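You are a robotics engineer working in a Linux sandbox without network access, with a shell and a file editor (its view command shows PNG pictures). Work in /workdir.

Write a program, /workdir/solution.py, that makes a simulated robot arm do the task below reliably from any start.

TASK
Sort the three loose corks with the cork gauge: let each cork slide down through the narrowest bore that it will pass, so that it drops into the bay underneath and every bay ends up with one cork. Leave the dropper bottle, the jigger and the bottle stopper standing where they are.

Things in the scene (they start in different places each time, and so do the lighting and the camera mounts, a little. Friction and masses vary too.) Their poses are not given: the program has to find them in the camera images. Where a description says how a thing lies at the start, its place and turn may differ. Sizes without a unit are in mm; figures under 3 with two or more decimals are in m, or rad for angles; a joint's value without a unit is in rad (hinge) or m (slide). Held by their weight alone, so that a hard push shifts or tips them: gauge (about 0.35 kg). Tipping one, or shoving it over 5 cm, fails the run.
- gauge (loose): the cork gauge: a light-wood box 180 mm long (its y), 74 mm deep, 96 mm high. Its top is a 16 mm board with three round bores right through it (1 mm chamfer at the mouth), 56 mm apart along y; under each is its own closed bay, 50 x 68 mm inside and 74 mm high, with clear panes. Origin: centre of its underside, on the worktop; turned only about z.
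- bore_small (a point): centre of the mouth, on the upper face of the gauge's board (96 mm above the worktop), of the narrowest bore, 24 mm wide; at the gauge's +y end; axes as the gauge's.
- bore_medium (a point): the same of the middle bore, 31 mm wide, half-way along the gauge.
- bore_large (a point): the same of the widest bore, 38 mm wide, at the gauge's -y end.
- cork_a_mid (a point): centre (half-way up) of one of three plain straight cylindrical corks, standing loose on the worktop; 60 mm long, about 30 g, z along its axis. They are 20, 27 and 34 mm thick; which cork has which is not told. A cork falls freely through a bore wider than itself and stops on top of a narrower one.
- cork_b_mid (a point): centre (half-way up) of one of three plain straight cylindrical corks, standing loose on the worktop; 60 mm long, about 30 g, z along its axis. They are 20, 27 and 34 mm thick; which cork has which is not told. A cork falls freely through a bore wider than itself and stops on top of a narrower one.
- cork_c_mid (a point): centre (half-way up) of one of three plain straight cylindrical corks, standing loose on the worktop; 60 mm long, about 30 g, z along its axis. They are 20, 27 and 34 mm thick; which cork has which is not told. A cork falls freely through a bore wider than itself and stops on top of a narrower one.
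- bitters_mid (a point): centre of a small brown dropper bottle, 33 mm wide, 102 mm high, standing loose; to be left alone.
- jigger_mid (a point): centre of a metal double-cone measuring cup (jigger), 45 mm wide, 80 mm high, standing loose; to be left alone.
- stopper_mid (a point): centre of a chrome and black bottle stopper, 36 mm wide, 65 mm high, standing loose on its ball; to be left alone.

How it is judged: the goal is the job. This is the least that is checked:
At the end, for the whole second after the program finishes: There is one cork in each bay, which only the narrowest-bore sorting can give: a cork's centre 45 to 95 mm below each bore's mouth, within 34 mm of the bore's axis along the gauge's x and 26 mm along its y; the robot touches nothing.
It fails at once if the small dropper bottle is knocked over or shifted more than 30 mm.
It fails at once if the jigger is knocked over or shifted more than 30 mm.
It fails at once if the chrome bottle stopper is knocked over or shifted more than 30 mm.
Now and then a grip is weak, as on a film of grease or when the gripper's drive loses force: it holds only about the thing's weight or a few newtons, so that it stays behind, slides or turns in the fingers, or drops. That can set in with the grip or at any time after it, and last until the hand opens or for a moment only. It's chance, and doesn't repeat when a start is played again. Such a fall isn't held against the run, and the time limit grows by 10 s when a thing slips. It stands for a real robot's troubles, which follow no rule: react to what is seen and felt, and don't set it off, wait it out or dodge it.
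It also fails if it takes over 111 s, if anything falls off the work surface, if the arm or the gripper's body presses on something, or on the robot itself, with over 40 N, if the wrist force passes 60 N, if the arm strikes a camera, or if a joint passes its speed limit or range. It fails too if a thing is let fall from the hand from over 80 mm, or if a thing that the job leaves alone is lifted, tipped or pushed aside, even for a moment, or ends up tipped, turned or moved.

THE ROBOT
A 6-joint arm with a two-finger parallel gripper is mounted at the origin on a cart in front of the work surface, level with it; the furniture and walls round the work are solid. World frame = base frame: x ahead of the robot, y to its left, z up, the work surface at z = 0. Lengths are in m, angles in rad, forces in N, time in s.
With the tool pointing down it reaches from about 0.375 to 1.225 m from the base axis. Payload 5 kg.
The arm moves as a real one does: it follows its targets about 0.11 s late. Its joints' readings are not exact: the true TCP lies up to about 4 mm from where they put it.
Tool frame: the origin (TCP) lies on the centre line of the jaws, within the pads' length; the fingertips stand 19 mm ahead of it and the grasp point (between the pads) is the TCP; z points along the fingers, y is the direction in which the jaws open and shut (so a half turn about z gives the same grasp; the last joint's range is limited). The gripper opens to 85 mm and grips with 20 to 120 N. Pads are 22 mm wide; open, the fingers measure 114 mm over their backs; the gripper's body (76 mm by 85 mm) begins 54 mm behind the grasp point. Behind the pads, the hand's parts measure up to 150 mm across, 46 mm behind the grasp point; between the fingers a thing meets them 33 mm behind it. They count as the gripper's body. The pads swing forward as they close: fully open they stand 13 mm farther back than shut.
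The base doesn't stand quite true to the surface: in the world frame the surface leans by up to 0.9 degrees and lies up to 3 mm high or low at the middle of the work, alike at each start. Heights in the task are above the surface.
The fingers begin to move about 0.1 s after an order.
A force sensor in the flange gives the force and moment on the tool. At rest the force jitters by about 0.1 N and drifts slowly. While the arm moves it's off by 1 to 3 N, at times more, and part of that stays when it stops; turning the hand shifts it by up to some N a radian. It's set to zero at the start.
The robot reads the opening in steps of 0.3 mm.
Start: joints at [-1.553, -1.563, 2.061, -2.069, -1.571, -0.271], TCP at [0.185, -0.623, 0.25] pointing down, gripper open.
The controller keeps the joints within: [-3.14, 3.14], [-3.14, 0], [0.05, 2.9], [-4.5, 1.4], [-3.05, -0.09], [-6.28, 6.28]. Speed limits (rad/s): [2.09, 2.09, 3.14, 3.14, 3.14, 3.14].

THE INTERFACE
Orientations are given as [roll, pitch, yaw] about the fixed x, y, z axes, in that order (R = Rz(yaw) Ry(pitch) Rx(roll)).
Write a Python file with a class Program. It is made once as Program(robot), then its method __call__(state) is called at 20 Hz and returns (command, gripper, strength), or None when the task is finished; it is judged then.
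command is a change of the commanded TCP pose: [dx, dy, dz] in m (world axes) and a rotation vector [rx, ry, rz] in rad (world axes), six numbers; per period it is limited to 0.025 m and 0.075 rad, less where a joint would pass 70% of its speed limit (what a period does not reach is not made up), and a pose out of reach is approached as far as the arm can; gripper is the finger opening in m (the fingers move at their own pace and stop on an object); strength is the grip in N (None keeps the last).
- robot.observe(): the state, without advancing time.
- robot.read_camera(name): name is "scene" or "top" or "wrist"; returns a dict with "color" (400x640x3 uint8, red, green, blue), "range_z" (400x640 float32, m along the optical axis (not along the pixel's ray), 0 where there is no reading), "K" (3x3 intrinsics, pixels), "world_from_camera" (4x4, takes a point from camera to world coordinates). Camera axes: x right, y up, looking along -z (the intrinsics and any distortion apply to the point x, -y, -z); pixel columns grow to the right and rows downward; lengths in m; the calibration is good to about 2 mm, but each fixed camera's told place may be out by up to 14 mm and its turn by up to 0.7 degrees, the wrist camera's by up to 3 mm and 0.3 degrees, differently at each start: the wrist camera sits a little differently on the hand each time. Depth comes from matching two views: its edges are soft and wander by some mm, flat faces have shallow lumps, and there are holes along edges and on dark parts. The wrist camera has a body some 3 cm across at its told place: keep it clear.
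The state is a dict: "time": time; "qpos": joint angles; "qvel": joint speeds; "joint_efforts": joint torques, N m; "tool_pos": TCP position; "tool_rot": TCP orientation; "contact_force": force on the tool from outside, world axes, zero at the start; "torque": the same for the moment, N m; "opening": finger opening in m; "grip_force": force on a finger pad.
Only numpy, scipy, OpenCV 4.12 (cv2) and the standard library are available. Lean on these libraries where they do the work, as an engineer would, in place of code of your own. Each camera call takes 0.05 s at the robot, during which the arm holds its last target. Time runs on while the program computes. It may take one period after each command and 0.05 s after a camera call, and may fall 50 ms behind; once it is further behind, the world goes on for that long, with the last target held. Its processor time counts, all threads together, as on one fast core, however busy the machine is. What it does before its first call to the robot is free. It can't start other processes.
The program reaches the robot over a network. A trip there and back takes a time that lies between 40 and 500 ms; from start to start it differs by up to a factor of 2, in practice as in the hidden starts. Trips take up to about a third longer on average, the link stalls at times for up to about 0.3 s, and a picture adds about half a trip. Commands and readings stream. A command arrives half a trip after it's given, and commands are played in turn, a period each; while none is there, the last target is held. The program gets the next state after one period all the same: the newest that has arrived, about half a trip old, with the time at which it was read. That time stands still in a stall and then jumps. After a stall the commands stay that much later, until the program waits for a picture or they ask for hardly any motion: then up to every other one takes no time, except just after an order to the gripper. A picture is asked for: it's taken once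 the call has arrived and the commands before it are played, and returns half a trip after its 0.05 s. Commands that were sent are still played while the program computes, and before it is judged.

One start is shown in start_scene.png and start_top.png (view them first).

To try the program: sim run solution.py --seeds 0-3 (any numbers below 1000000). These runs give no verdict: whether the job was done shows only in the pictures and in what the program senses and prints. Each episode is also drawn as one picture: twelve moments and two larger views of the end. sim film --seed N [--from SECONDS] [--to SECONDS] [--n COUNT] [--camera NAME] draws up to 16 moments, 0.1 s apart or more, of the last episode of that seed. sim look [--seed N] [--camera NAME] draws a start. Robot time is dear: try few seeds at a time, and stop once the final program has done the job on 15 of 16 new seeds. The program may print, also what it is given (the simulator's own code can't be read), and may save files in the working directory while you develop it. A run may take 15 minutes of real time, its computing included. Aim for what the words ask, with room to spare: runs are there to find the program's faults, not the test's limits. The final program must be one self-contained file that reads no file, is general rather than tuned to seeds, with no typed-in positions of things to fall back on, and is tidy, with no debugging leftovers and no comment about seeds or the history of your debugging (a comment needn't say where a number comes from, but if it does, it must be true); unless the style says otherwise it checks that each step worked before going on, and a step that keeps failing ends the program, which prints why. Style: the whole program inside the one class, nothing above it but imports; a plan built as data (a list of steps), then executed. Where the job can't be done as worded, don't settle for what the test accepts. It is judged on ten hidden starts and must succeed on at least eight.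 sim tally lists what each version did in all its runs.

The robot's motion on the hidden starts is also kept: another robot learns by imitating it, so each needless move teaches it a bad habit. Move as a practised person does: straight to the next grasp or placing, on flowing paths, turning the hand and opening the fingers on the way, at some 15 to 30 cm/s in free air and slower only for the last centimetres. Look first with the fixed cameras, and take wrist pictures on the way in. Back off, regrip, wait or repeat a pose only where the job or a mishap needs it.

View /workdir/start_scene.png

View /workdir/start_top.png

```bash
cd /workdir; ls -la; sim --help; sim run --help; sim look --help; sim film --help; nproc; python3 -c "import numpy,scipy,cv2;print(numpy.__version__,scipy.__version__,cv2.__version__)"; python3 -c "import matplotlib"
```

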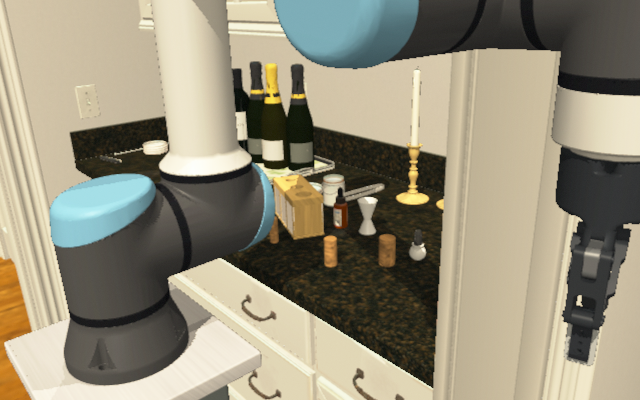

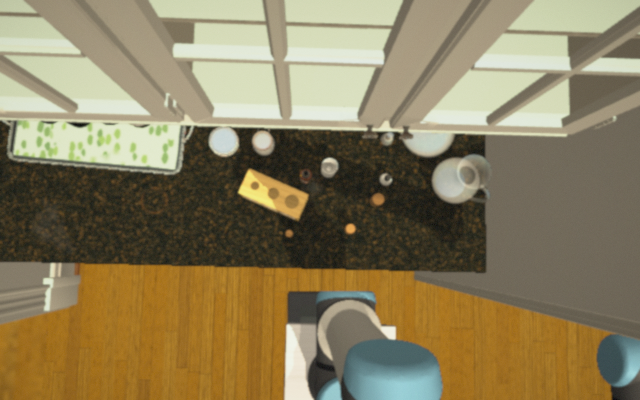

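```text
total 696
drwxr-xr-x  3 agent agent   4096 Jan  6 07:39 .
drwxr-xr-x 23 root  root    4096 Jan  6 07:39 ..
drwxr-xr-x  2 agent agent   4096 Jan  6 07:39 pics
-rw-r--r--  1 agent agent 333921 Jan  1  1970 start_scene.png
-rw-r--r--  1 agent agent 362092 Jan  1  1970 start_top.png
usage: sim [-h] {run,look,film,tally} ...

positional arguments:
  {run,look,film,tally}

options:
  -h, --help            show this help message and exit
usage: sim run [-h] [--seeds SEEDS] [--film] program

positional arguments:
  program

options:
  -h, --help     show this help message and exit
  --seeds SEEDS
  --film
usage: sim look [-h] [--seed SEED] [--camera CAMERA]

options:
  -h, --help       show this help message and exit
  --seed SEED
  --camera CAMERA
usage: sim film [-h] [--seed SEED] [--from START] [--to STOP] [--n N]
                [--camera CAMERA]

options:
  -h, --help       show this help message and exit
  --seed SEED
  --from START
  --to STOP
  --n N
  --camera CAMERA
4
2.3.5 1.16.1 4.12.0
Traceback (most recent call last):
  File "<string>", line 1, in <module>
    import matplotlib
ModuleNotFoundError: No module named 'matplotlib'
```

```bash
cd /workdir; mkdir -p d; cat > cap.py <<'E'
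import numpy as np, pickle, time, os
class Program:
    def __init__(s, robot):
        s.r=robot
        out={'state':robot.observe()}
        for n in ('top','scene','wrist'):
            out[n]=robot.read_camera(n); print(n, robot.observe()['time'])
        k=len(os.listdir('/workdir/d'))
        pickle.dump(out,open('/workdir/d/cap%d.pkl'%k,'wb'))
        print(k,out['state'])
        for n in ('top','scene','wrist'): print(out[n]['K'],out[n]['world_from_camera'], out[n].keys())
    def __call__(s,st): return None
E
sim run cap.py --seeds 0-3; ls d pics
```

```text
seed 0: ran (2.13 s)
  peaks (forces smoothed over 0.04 s; joint_speed as a share of its limit): {'wrist_N': 0.03, 'joint_speed': 0.0}
  printed:
    top 0.2083
    scene 0.4833
    wrist 0.75
    2 {'time': 0.0, 'qpos': array([-1.55300563, -1.56330284,  2.06121039, -2.06879793, -1.57080052,
           -0.27101423]), 'qvel': array([ 6.68059080e-04, -4.25724243e-04, -3.37366721e-04, -5.86154789e-04,
           -6.25572946e-04,  6.24409764e-05]), 'joint_efforts': array([-3.20643935e-01, -4.16424208e+01, -4.16117245e+01, -4.14733116e+00,
           -1.21552463e-02,  2.02018546e-03]), 'tool_pos': array([ 0.18511288, -0.6230958 ,  0.25034122]), 'tool_rot': array([ 3.14156344e+00, -8.94956136e-05, -1.28199140e+00]), 'contact_force': array([0., 0., 0.]), 'torque': array([-3.11766288e-05, -4.38665128e-04,  2.65353098e-04]), 'grip_force': 0.0, 'opening': 0.085408}
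    [[468.77477748   0.         312.98477487]
     [  0.         468.77477748 205.75573376]
     [  0.           0.           1.        ]] [[-0.00302013  0.99442452 -0.10540755  0.37411156]
     [-0.99997797 -0.0036263  -0.00555952  0.11827249]
     [-0.00591076  0.10538844  0.99441357  1.39756344]
     [ 0.          0.          0.          1.        ]] dict_keys(['color', 'range_z', 'K', 'world_from_camera'])
    [[542.15004685   0.         323.06845367]
     [  0.         542.15004685 200.83346087]
     [  0.           0.           1.        ]] [[ 0.76386264  0.24367964 -0.59760698 -0.23635247]
     [-0.64417625  0.23137632 -0.72904181 -0.79102498]
     [-0.03938054  0.94185202  0.33371236  0.49676249]
     [ 0.          0.          0.          1.        ]] dict_keys(['color', 'range_z', 'K', 'world_from_camera'])
    [[403.51598252   0.         315.01387028]
     [  0.         403.51598252 204.37520179]
     [  0.           0.           1.        ]] [[-9.58863708e-01  2.73815225e-01  7.48706375e-02  1.87235111e-01]
     [-2.83866020e-01 -9.24269307e-01 -2.55237792e-01 -6.91600924e-01]
     [-6.87361268e-04 -2.65991486e-01  9.63975133e-01  3.72414750e-01]
     [ 0.00000000e+00  0.00000000e+00  0.00000000e+00  1.00000000e+00]] dict_keys(['color', 'range_z', 'K', 'world_from_camera'])
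seed 1: ran (2.18 s)
  peaks (forces smoothed over 0.04 s; joint_speed as a share of its limit): {'wrist_N': 0.03, 'joint_speed': 0.0}
  printed:
    top 0.2
    scene 0.4917
    wrist 0.8
    0 {'time': 0.0, 'qpos': array([-1.55299892, -1.56329669,  2.06120104, -2.0688046 , -1.57079862,
           -0.27099649]), 'qvel': array([ 1.49352692e-04, -6.00724158e-05, -2.26735590e-04, -3.05191329e-04,
            8.17825020e-04,  7.16929319e-04]), 'joint_efforts': array([-3.19469219e-01, -4.16495243e+01, -4.16090433e+01, -4.14652668e+00,
           -6.16915539e-03,  4.89791818e-03]), 'tool_pos': array([ 0.1851177 , -0.62310186,  0.25034399]), 'tool_rot': array([ 3.14156262e+00, -9.95246339e-05, -1.28200243e+00]), 'contact_force': array([0., 0., 0.]), 'torque': array([0.00508438, 0.00338939, 0.00191585]), 'grip_force': 0.0, 'opening': 0.085408}
    [[468.77477748   0.         312.98477487]
     [  0.         468.77477748 205.75573376]
     [  0.           0.           1.        ]] [[-0.01896334  0.99648355 -0.08161452  0.36401543]
     [-0.99979337 -0.01949732 -0.00575056  0.11067858]
     [-0.0073216   0.08148861  0.99664738  1.38665349]
     [ 0.          0.          0.          1.        ]] dict_keys(['color', 'range_z', 'K', 'world_from_camera'])
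    [[542.15004685   0.         323.06845367]
     [  0.         542.15004685 200.83346087]
     [  0.           0.           1.        ]] [[ 0.76825981  0.21888499 -0.60155318 -0.2167106 ]
     [-0.64009638  0.25194065 -0.72581164 -0.77026875]
     [-0.00731358  0.94266392  0.33366336  0.49195592]
     [ 0.          0.          0.          1.        ]] dict_keys(['color', 'range_z', 'K', 'world_from_camera'])
    [[403.51598252   0.         315.01387028]
     [  0.         403.51598252 204.37520179]
     [  0.           0.           1.        ]] [[-9.58863703e-01  2.73815227e-01  7.48706851e-02  1.87239782e-01]
     [-2.83866035e-01 -9.24269295e-01 -2.55237819e-01 -6.91600154e-01]
     [-6.87325979e-04 -2.65991525e-01  9.63975122e-01  3.72419148e-01]
     [ 0.00000000e+00  0.00000000e+00  0.00000000e+00  1.00000000e+00]] dict_keys(['color', 'range_z', 'K', 'world_from_camera'])
seed 2: ran (2.68 s)
  peaks (forces smoothed over 0.04 s; joint_speed as a share of its limit): {'wrist_N': 0.03, 'joint_speed': 0.0}
  printed:
    top 0.3167
    scene 0.775
    wrist 1.2417
    3 {'time': 0.0, 'qpos': array([-1.5529899 , -1.56329646,  2.06120535, -2.06879855, -1.57080592,
           -0.27099111]), 'qvel': array([ 5.58135630e-05, -5.28392132e-04,  8.90790177e-04, -3.33822216e-06,
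            4.54370941e-04, -4.89105567e-04]), 'joint_efforts': array([-3.20624475e-01, -4.16542993e+01, -4.16119362e+01, -4.14743916e+00,
           -1.16637079e-02, -4.04876983e-03]), 'tool_pos': array([ 0.18512128, -0.62309626,  0.25034043]), 'tool_rot': array([ 3.14155842e+00, -8.73653544e-05, -1.28199878e+00]), 'contact_force': array([0., 0., 0.]), 'torque': array([-7.80509750e-05,  7.38649081e-04,  5.57010436e-04]), 'grip_force': 0.0, 'opening': 0.085408}
    [[468.77477748   0.         312.98477487]
     [  0.         468.77477748 205.75573376]
     [  0.           0.           1.        ]] [[-0.03054782  0.99387884 -0.1061682   0.35722459]
     [-0.99941877 -0.03197948 -0.01180827  0.09906142]
     [-0.01513119  0.10574578  0.99427807  1.42436576]
     [ 0.          0.          0.          1.        ]] dict_keys(['color', 'range_z', 'K', 'world_from_camera'])
    [[542.15004685   0.         323.06845367]
     [  0.         542.15004685 200.83346087]
     [  0.           0.           1.        ]] [[ 0.77030137  0.21785912 -0.59931061 -0.24358236]
     [-0.63767343  0.258894   -0.72549741 -0.78488388]
     [-0.00289831  0.9410161   0.33834937  0.49745178]
     [ 0.          0.          0.          1.        ]] dict_keys(['color', 'range_z', 'K', 'world_from_camera'])
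    [[403.51598252   0.         315.01387028]
     [  0.         403.51598252 204.37520179]
     [  0.           0.           1.        ]] [[-9.58863786e-01  2.73814948e-01  7.48706534e-02  1.87238135e-01]
     [-2.83865757e-01 -9.24269408e-01 -2.55237717e-01 -6.91592507e-01]
     [-6.87247803e-04 -2.65991419e-01  9.63975152e-01  3.72426551e-01]
     [ 0.00000000e+00  0.00000000e+00  0.00000000e+00  1.00000000e+00]] dict_keys(['color', 'range_z', 'K', 'world_from_camera'])
seed 3: ran (2.26 s)
  peaks (forces smoothed over 0.04 s; joint_speed as a share of its limit): {'wrist_N': 0.03, 'joint_speed': 0.0}
  printed:
    top 0.225
    scene 0.55
    wrist 0.8667
    1 {'time': 0.0, 'qpos': array([-1.5529964 , -1.56329767,  2.06119865, -2.06879931, -1.5707896 ,
           -0.27100003]), 'qvel': array([-6.77151962e-05,  1.82477944e-04,  4.95883079e-04,  1.45975332e-04,
           -1.48313579e-04, -3.12957607e-04]), 'joint_efforts': array([-3.25158400e-01, -4.16623219e+01, -4.16131566e+01, -4.14136171e+00,
           -9.10744041e-03, -9.23497090e-04]), 'tool_pos': array([ 0.18512172, -0.62310115,  0.25034545]), 'tool_rot': array([ 3.14157183e+00, -1.00085258e-04, -1.28199637e+00]), 'contact_force': array([0., 0., 0.]), 'torque': array([-0.00400265,  0.00062692,  0.00305132]), 'grip_force': 0.0, 'opening': 0.085408}
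    [[468.77477748   0.         312.98477487]
     [  0.         468.77477748 205.75573376]
     [  0.           0.           1.        ]] [[-0.0121591   0.9959595  -0.08897659  0.3715576 ]
     [-0.99990624 -0.01267111 -0.00519188  0.09918106]
     [-0.00629834  0.08890512  0.99602019  1.41762447]
     [ 0.          0.          0.          1.        ]] dict_keys(['color', 'range_z', 'K', 'world_from_camera'])
    [[542.15004685   0.         323.06845367]
     [  0.         542.15004685 200.83346087]
     [  0.           0.           1.        ]] [[ 0.78577454  0.19017124 -0.58855185 -0.23143616]
     [-0.61800568  0.27993416 -0.73464675 -0.77143564]
     [ 0.02504708  0.94099509  0.33749204  0.50241446]
     [ 0.          0.          0.          1.        ]] dict_keys(['color', 'range_z', 'K', 'world_from_camera'])
    [[403.51598252   0.         315.01387028]
     [  0.         403.51598252 204.37520179]
     [  0.           0.           1.        ]] [[-9.58863761e-01  2.73815049e-01  7.48706042e-02  1.87235804e-01]
     [-2.83865842e-01 -9.24269387e-01 -2.55237700e-01 -6.91599359e-01]
     [-6.87315819e-04 -2.65991388e-01  9.63975160e-01  3.72417248e-01]
     [ 0.00000000e+00  0.00000000e+00  0.00000000e+00  1.00000000e+00]] dict_keys(['color', 'range_z', 'K', 'world_from_camera'])
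4 run
d:
cap0.pkl
cap1.pkl
cap2.pkl
cap3.pkl

pics:
```

```bash
cd /workdir; cat > u.py <<'E'
import numpy as np, pickle, cv2
def cloud(f):
    z=f['range_z'];K=f['K'];T=f['world_from_camera']
    v,u=np.mgrid[:400,:640]
    P=np.stack([(u-K[0,2])/K[0,0]*z,-(v-K[1,2])/K[1,1]*z,-z],-1)
    return P@T[:3,:3].T+T[:3,3], z>0
def hm(z,ok,lo,hi):
    im=cv2.applyColorMap(np.clip((z-lo)/(hi-lo)*255,0,255).astype(np.uint8),cv2.COLORMAP_TURBO); im[~ok]=0; return im
E
cat > v.py <<'E'
from u import *
rows=[]
for k in range(4):
    d=pickle.load(open(f'd/cap{k}.pkl','rb'))
    P,ok=cloud(d['top'])
    s=np.s_[110:280,180:470]
    rows.append(cv2.resize(np.hstack([d['top']['color'][...,::-1][s],hm(P[...,2],ok,-.02,.12)[s]]),None,fx=3,fy=3,interpolation=cv2.INTER_NEAREST))
cv2.imwrite('a.png',np.vstack(rows[:2]));cv2.imwrite('b.png',np.vstack(rows[2:]))
# room map
im=np.zeros((1000,900,3),np.uint8)
Ps=[]
for k in range(1):
  d=pickle.load(open(f'd/cap{k}.pkl','rb'))
  for n in('top','scene','wrist'):
    P,ok=cloud(d[n]);Ps.append(P[ok])
P=np.vstack(Ps);P=P[(P[:,2]<.9)];P=P[np.argsort(P[:,2])]
r=((1.3-P[:,0])*500).astype(int);c=((0.9-P[:,1])*500).astype(int);m=(r>=0)&(r<1000)&(c>=0)&(c<900)
im[r[m],c[m]]=hm(P[m,2][:,None],np.ones((m.sum(),1),bool),-.1,.9)[:,0]
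for x in np.arange(-.5,1.3,.1): cv2.putText(im,'%.1f'%x,(0,int((1.3-x)*500)),0,.4,(255,255,255)); cv2.line(im,(30,int((1.3-x)*500)),(900,int((1.3-x)*500)),(60,60,60))
for y in np.arange(-.8,.9,.1): cv2.putText(im,'%.1f'%y,(int((.9-y)*500),12),0,.4,(255,255,255)); cv2.line(im,(int((.9-y)*500),0),(int((.9-y)*500),1000),(60,60,60))
cv2.imwrite('c.png',im)
E
python3 v.py; find . -name '*.png'
```

View /workdir/a.png

View /workdir/b.png

View /workdir/c.png

```text
./start_scene.png
./a.png
./c.png
./start_top.png
./b.png
```

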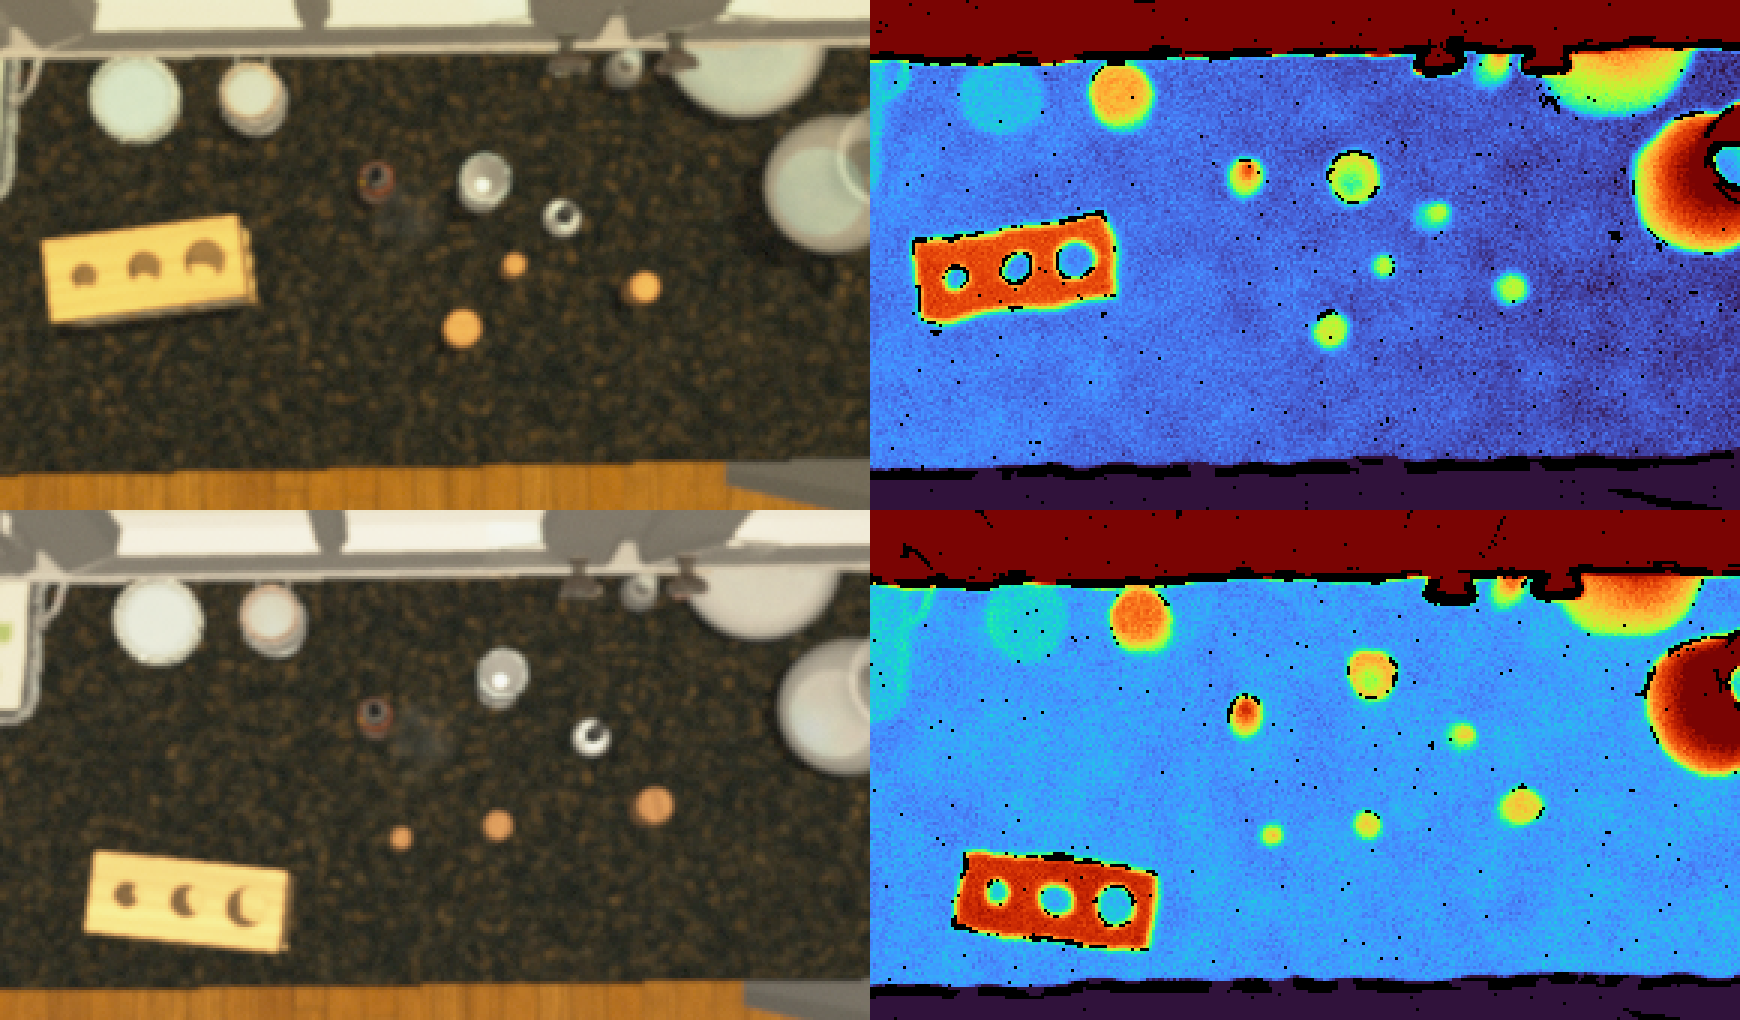

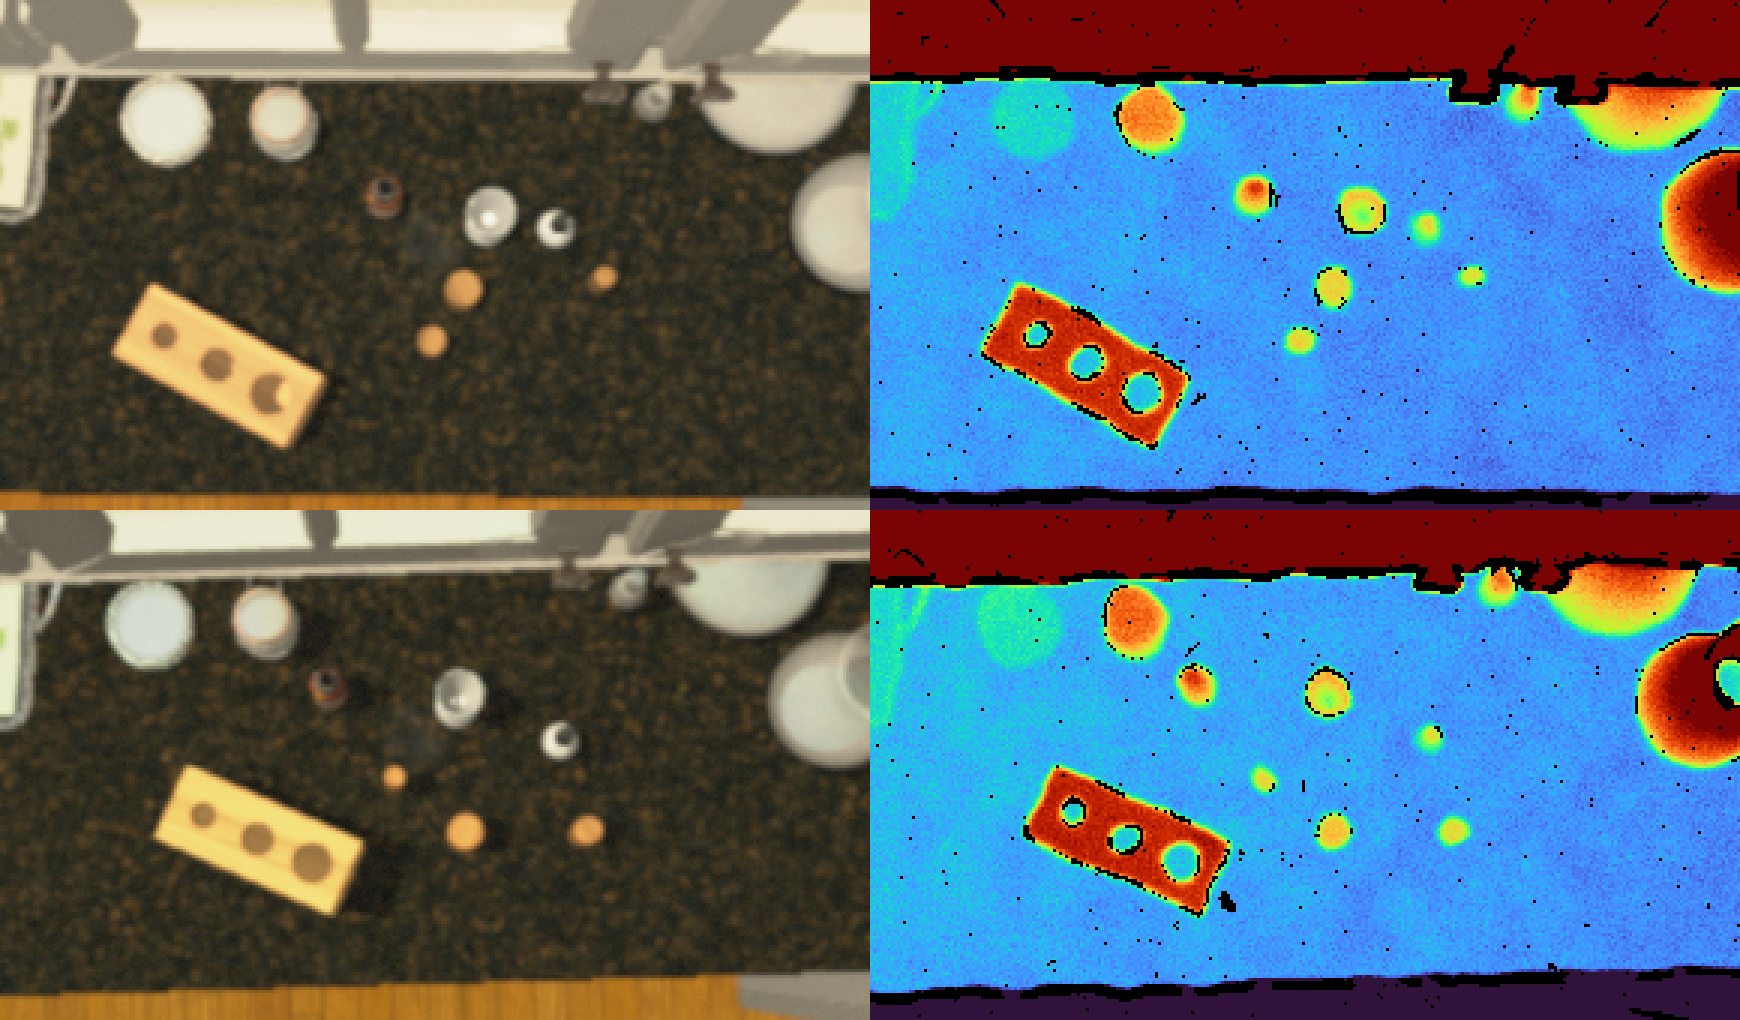

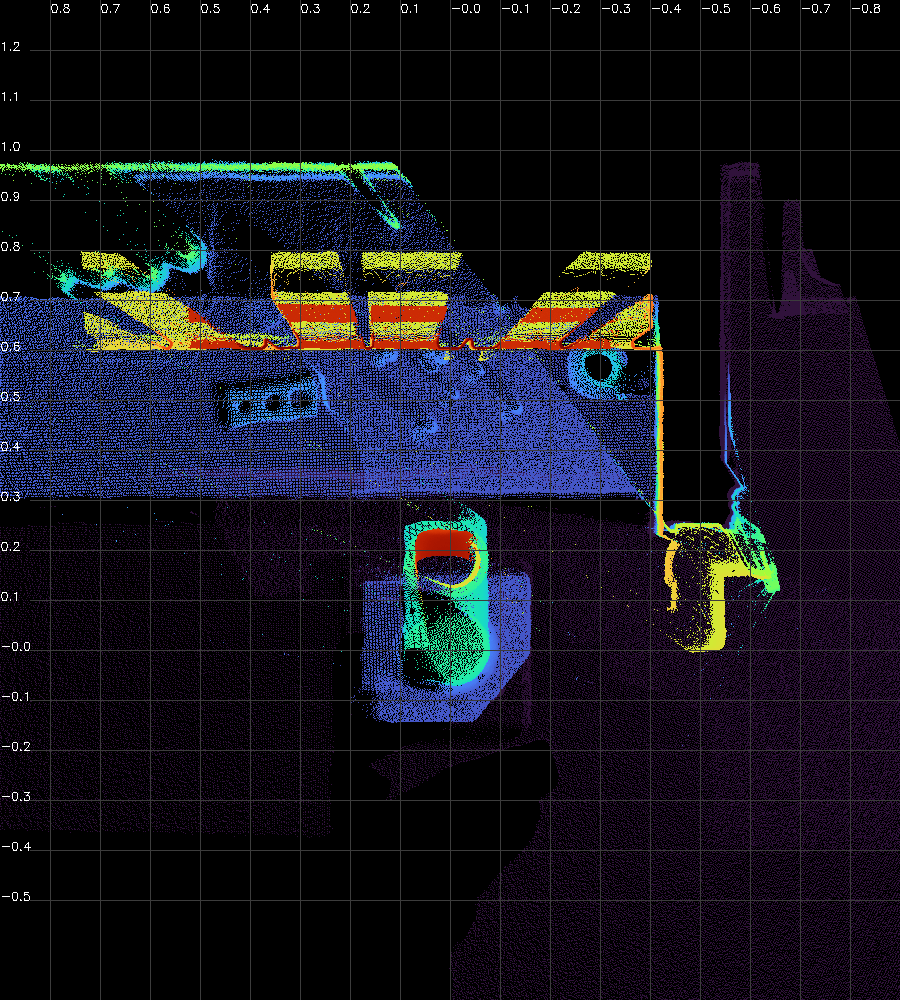

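```bash
cd /workdir; cat > v.py <<'E'
from u import *
from scipy.spatial.transform import Rotation as R
d=pickle.load(open(f'd/cap0.pkl','rb'))
rows=[]
for n in('scene','wrist'):
    P,ok=cloud(d[n]); rows.append(np.hstack([d[n]['color'][...,::-1],hm(P[...,0],ok,0,.7)]))
cv2.imwrite('a.png',np.vstack(rows))
im=np.zeros((900,1800,3),np.uint8)
Ps=[]
for n in('top','scene','wrist'):
    P,ok=cloud(d[n]);Ps.append(P[ok])
P=np.vstack(Ps)
def side(Q,off):
    r=((1.1-Q[:,2])*700).astype(int);c=((Q[:,0]+.2)*700).astype(int);m=(r>=0)&(r<900)&(c>=0)&(c<900)
    im[r[m],c[m]+off]=hm(Q[m,1][:,None],np.ones((m.sum(),1),bool),-.8,.6)[:,0]
    for z in np.arange(-.1,1.1,.1): cv2.putText(im,'%.1f'%z,(off,int((1.1-z)*700)),0,.4,(255,255,255)); cv2.line(im,(off+30,int((1.1-z)*700)),(off+900,int((1.1-z)*700)),(60,60,60))
    for x in np.arange(-.1,1.1,.1): cv2.putText(im,'%.1f'%x,(off+int((x+.2)*700),12),0,.4,(255,255,255)); cv2.line(im,(off+int((x+.2)*700),0),(off+int((x+.2)*700),900),(60,60,60))
side(P[(P[:,1]>-.3)&(P[:,1]<.5)],0); side(P[(P[:,1]<-.38)&(P[:,1]>-.8)],900)
cv2.imwrite('b.png',im)
def fk(q,D):
    T=np.diag([-1,-1,1,1.]);o=[]
    for qi,(d_,a,al) in zip(q,D):
        c,s=np.cos(qi),np.sin(qi);ca,sa=np.cos(al),np.sin(al)
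        T=T@np.array([[c,-s*ca,s*sa,a*c],[s,c*ca,-c*sa,a*s],[0,sa,ca,d_],[0,0,0,1]]);o.append(T)
    return o
h=np.pi/2
for D in ([(.1807,0,h),(0,-.6127,0),(0,-.57155,0),(.17415,0,h),(.11985,0,-h),(.11655,0,0)],[(.1625,0,h),(0,-.425,0),(0,-.3922,0),(.1333,0,h),(.0997,0,-h),(.0996,0,0)]):
    o=fk(d['state']['qpos'],D);print([t[:3,3].round(4) for t in o]);print(o[-1])
st=d['state'];T=np.eye(4);T[:3,:3]=R.from_euler('xyz',st['tool_rot']).as_matrix();T[:3,3]=st['tool_pos']
print(T);print(np.linalg.inv(T)@d['wrist']['world_from_camera'])
E
python3 v.py; for s in 4 5 6 7; do sim look --seed $s --camera top; done
```

View /workdir/a.png

View /workdir/b.png

```text
[array([0.    , 0.    , 0.1807]), array([ 1.000e-04, -4.600e-03,  7.934e-01]), array([ 0.009 , -0.5067,  0.5204]), array([ 0.1831, -0.5036,  0.5204]), array([ 0.1853, -0.6234,  0.5204]), array([ 0.1853, -0.6234,  0.4039])]
[[-9.58588066e-01 -2.84796276e-01 -4.48183884e-07  1.85273640e-01]
 [-2.84796275e-01  9.58588061e-01 -1.03957350e-04 -6.23414063e-01]
 [ 3.00362898e-05 -9.95246337e-05 -9.99999995e-01  4.03881305e-01]
 [ 0.00000000e+00  0.00000000e+00  0.00000000e+00  1.00000000e+00]]
[array([0.    , 0.    , 0.1625]), array([ 1.000e-04, -3.200e-03,  5.875e-01]), array([ 0.0062, -0.3477,  0.4002]), array([ 0.1395, -0.3453,  0.4002]), array([ 0.1412, -0.445 ,  0.4002]), array([ 0.1412, -0.445 ,  0.3006])]
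[[-9.58588066e-01 -2.84796276e-01 -4.48183884e-07  1.41242202e-01]
 [-2.84796275e-01  9.58588061e-01 -1.03957350e-04 -4.45035706e-01]
 [ 3.00362898e-05 -9.95246337e-05 -9.99999995e-01  3.00589427e-01]
 [ 0.00000000e+00  0.00000000e+00  0.00000000e+00  1.00000000e+00]]
[[ 2.84796276e-01 -9.58588066e-01 -4.48183884e-07  1.85117705e-01]
 [-9.58588061e-01 -2.84796275e-01 -1.03957350e-04 -6.23101864e-01]
 [ 9.95246337e-05  3.00362898e-05 -9.99999995e-01  2.50343985e-01]
 [ 0.00000000e+00  0.00000000e+00  0.00000000e+00  1.00000000e+00]]
[[-9.70288694e-04  9.63948596e-01  2.66086757e-01  6.62781528e-02]
 [ 9.99999272e-01  7.44453545e-04  9.49588926e-04  1.74775265e-02]
 [ 7.17265683e-04  2.66087485e-01 -9.63948617e-01 -1.22068042e-01]
 [ 0.00000000e+00  0.00000000e+00  0.00000000e+00  1.00000000e+00]]
picture: /workdir/pics/look_1.png
picture: /workdir/pics/look_2.png
picture: /workdir/pics/look_3.png
picture: /workdir/pics/look_4.png
```

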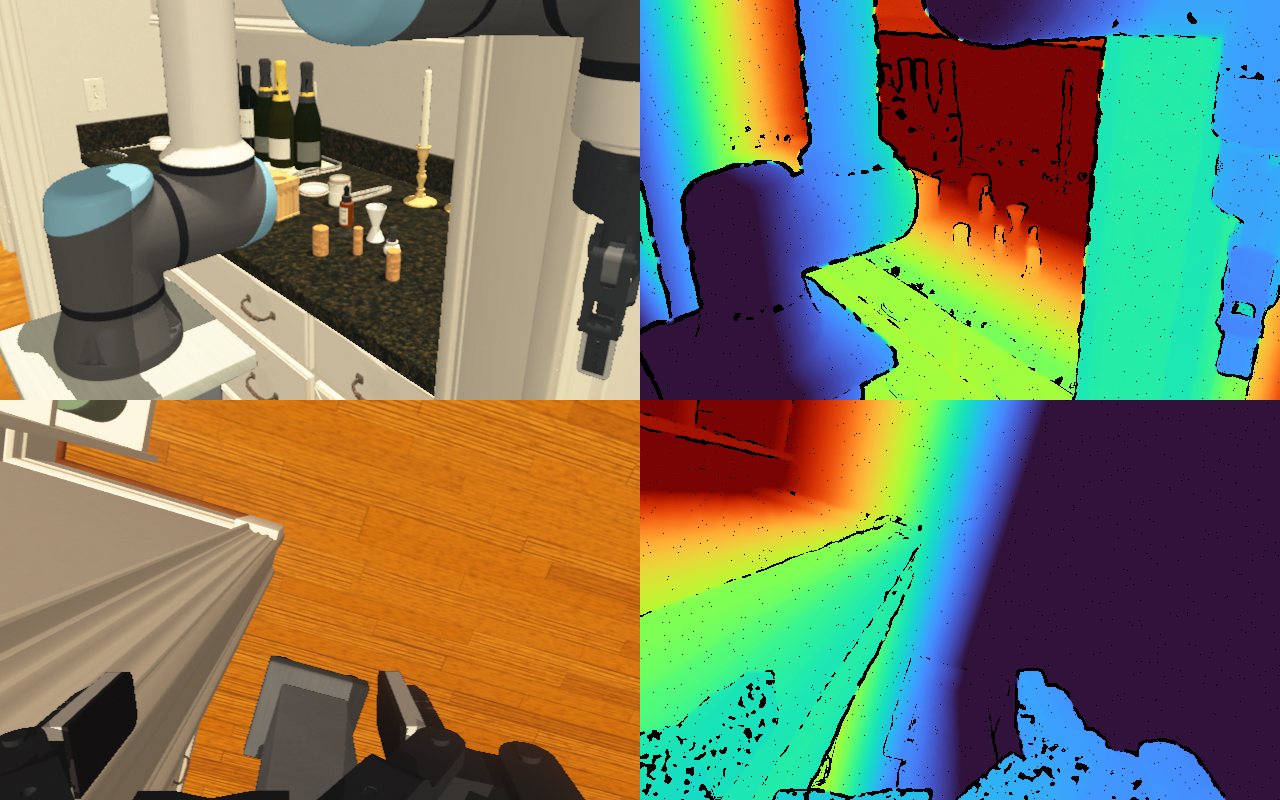

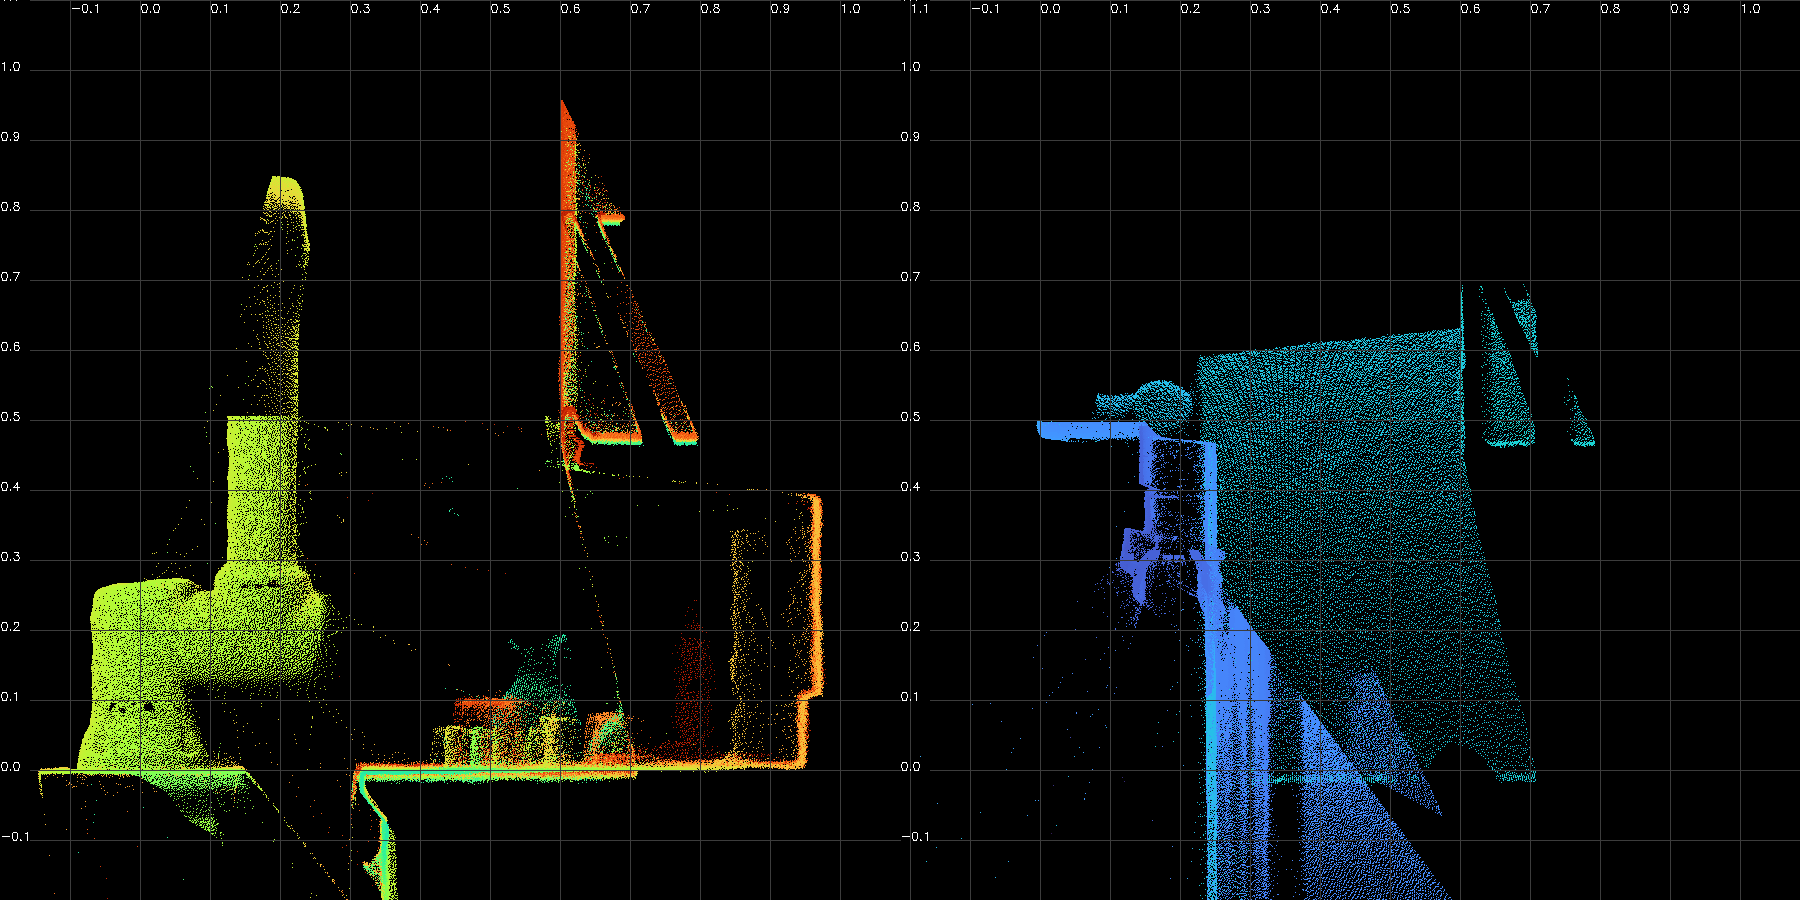

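```bash
cd /workdir; for s in 8 9 10 11 12 13 14 15 16 17 18 19; do sim look --seed $s --camera top >/dev/null; done; python3 -c "
import cv2,numpy as np
I=[cv2.imread(f'pics/look_{i}.png') for i in range(1,17)];print(I[0].shape)
I=[cv2.resize(cv2.resize(i,(640,400))[110:280,170:490],None,fx=1.5,fy=1.5) for i in I]
cv2.imwrite('a.png',np.vstack([np.hstack(I[k:k+4]) for k in range(0,16,4)]))"
```

View /workdir/a.png

```text
(400, 640, 3)
```

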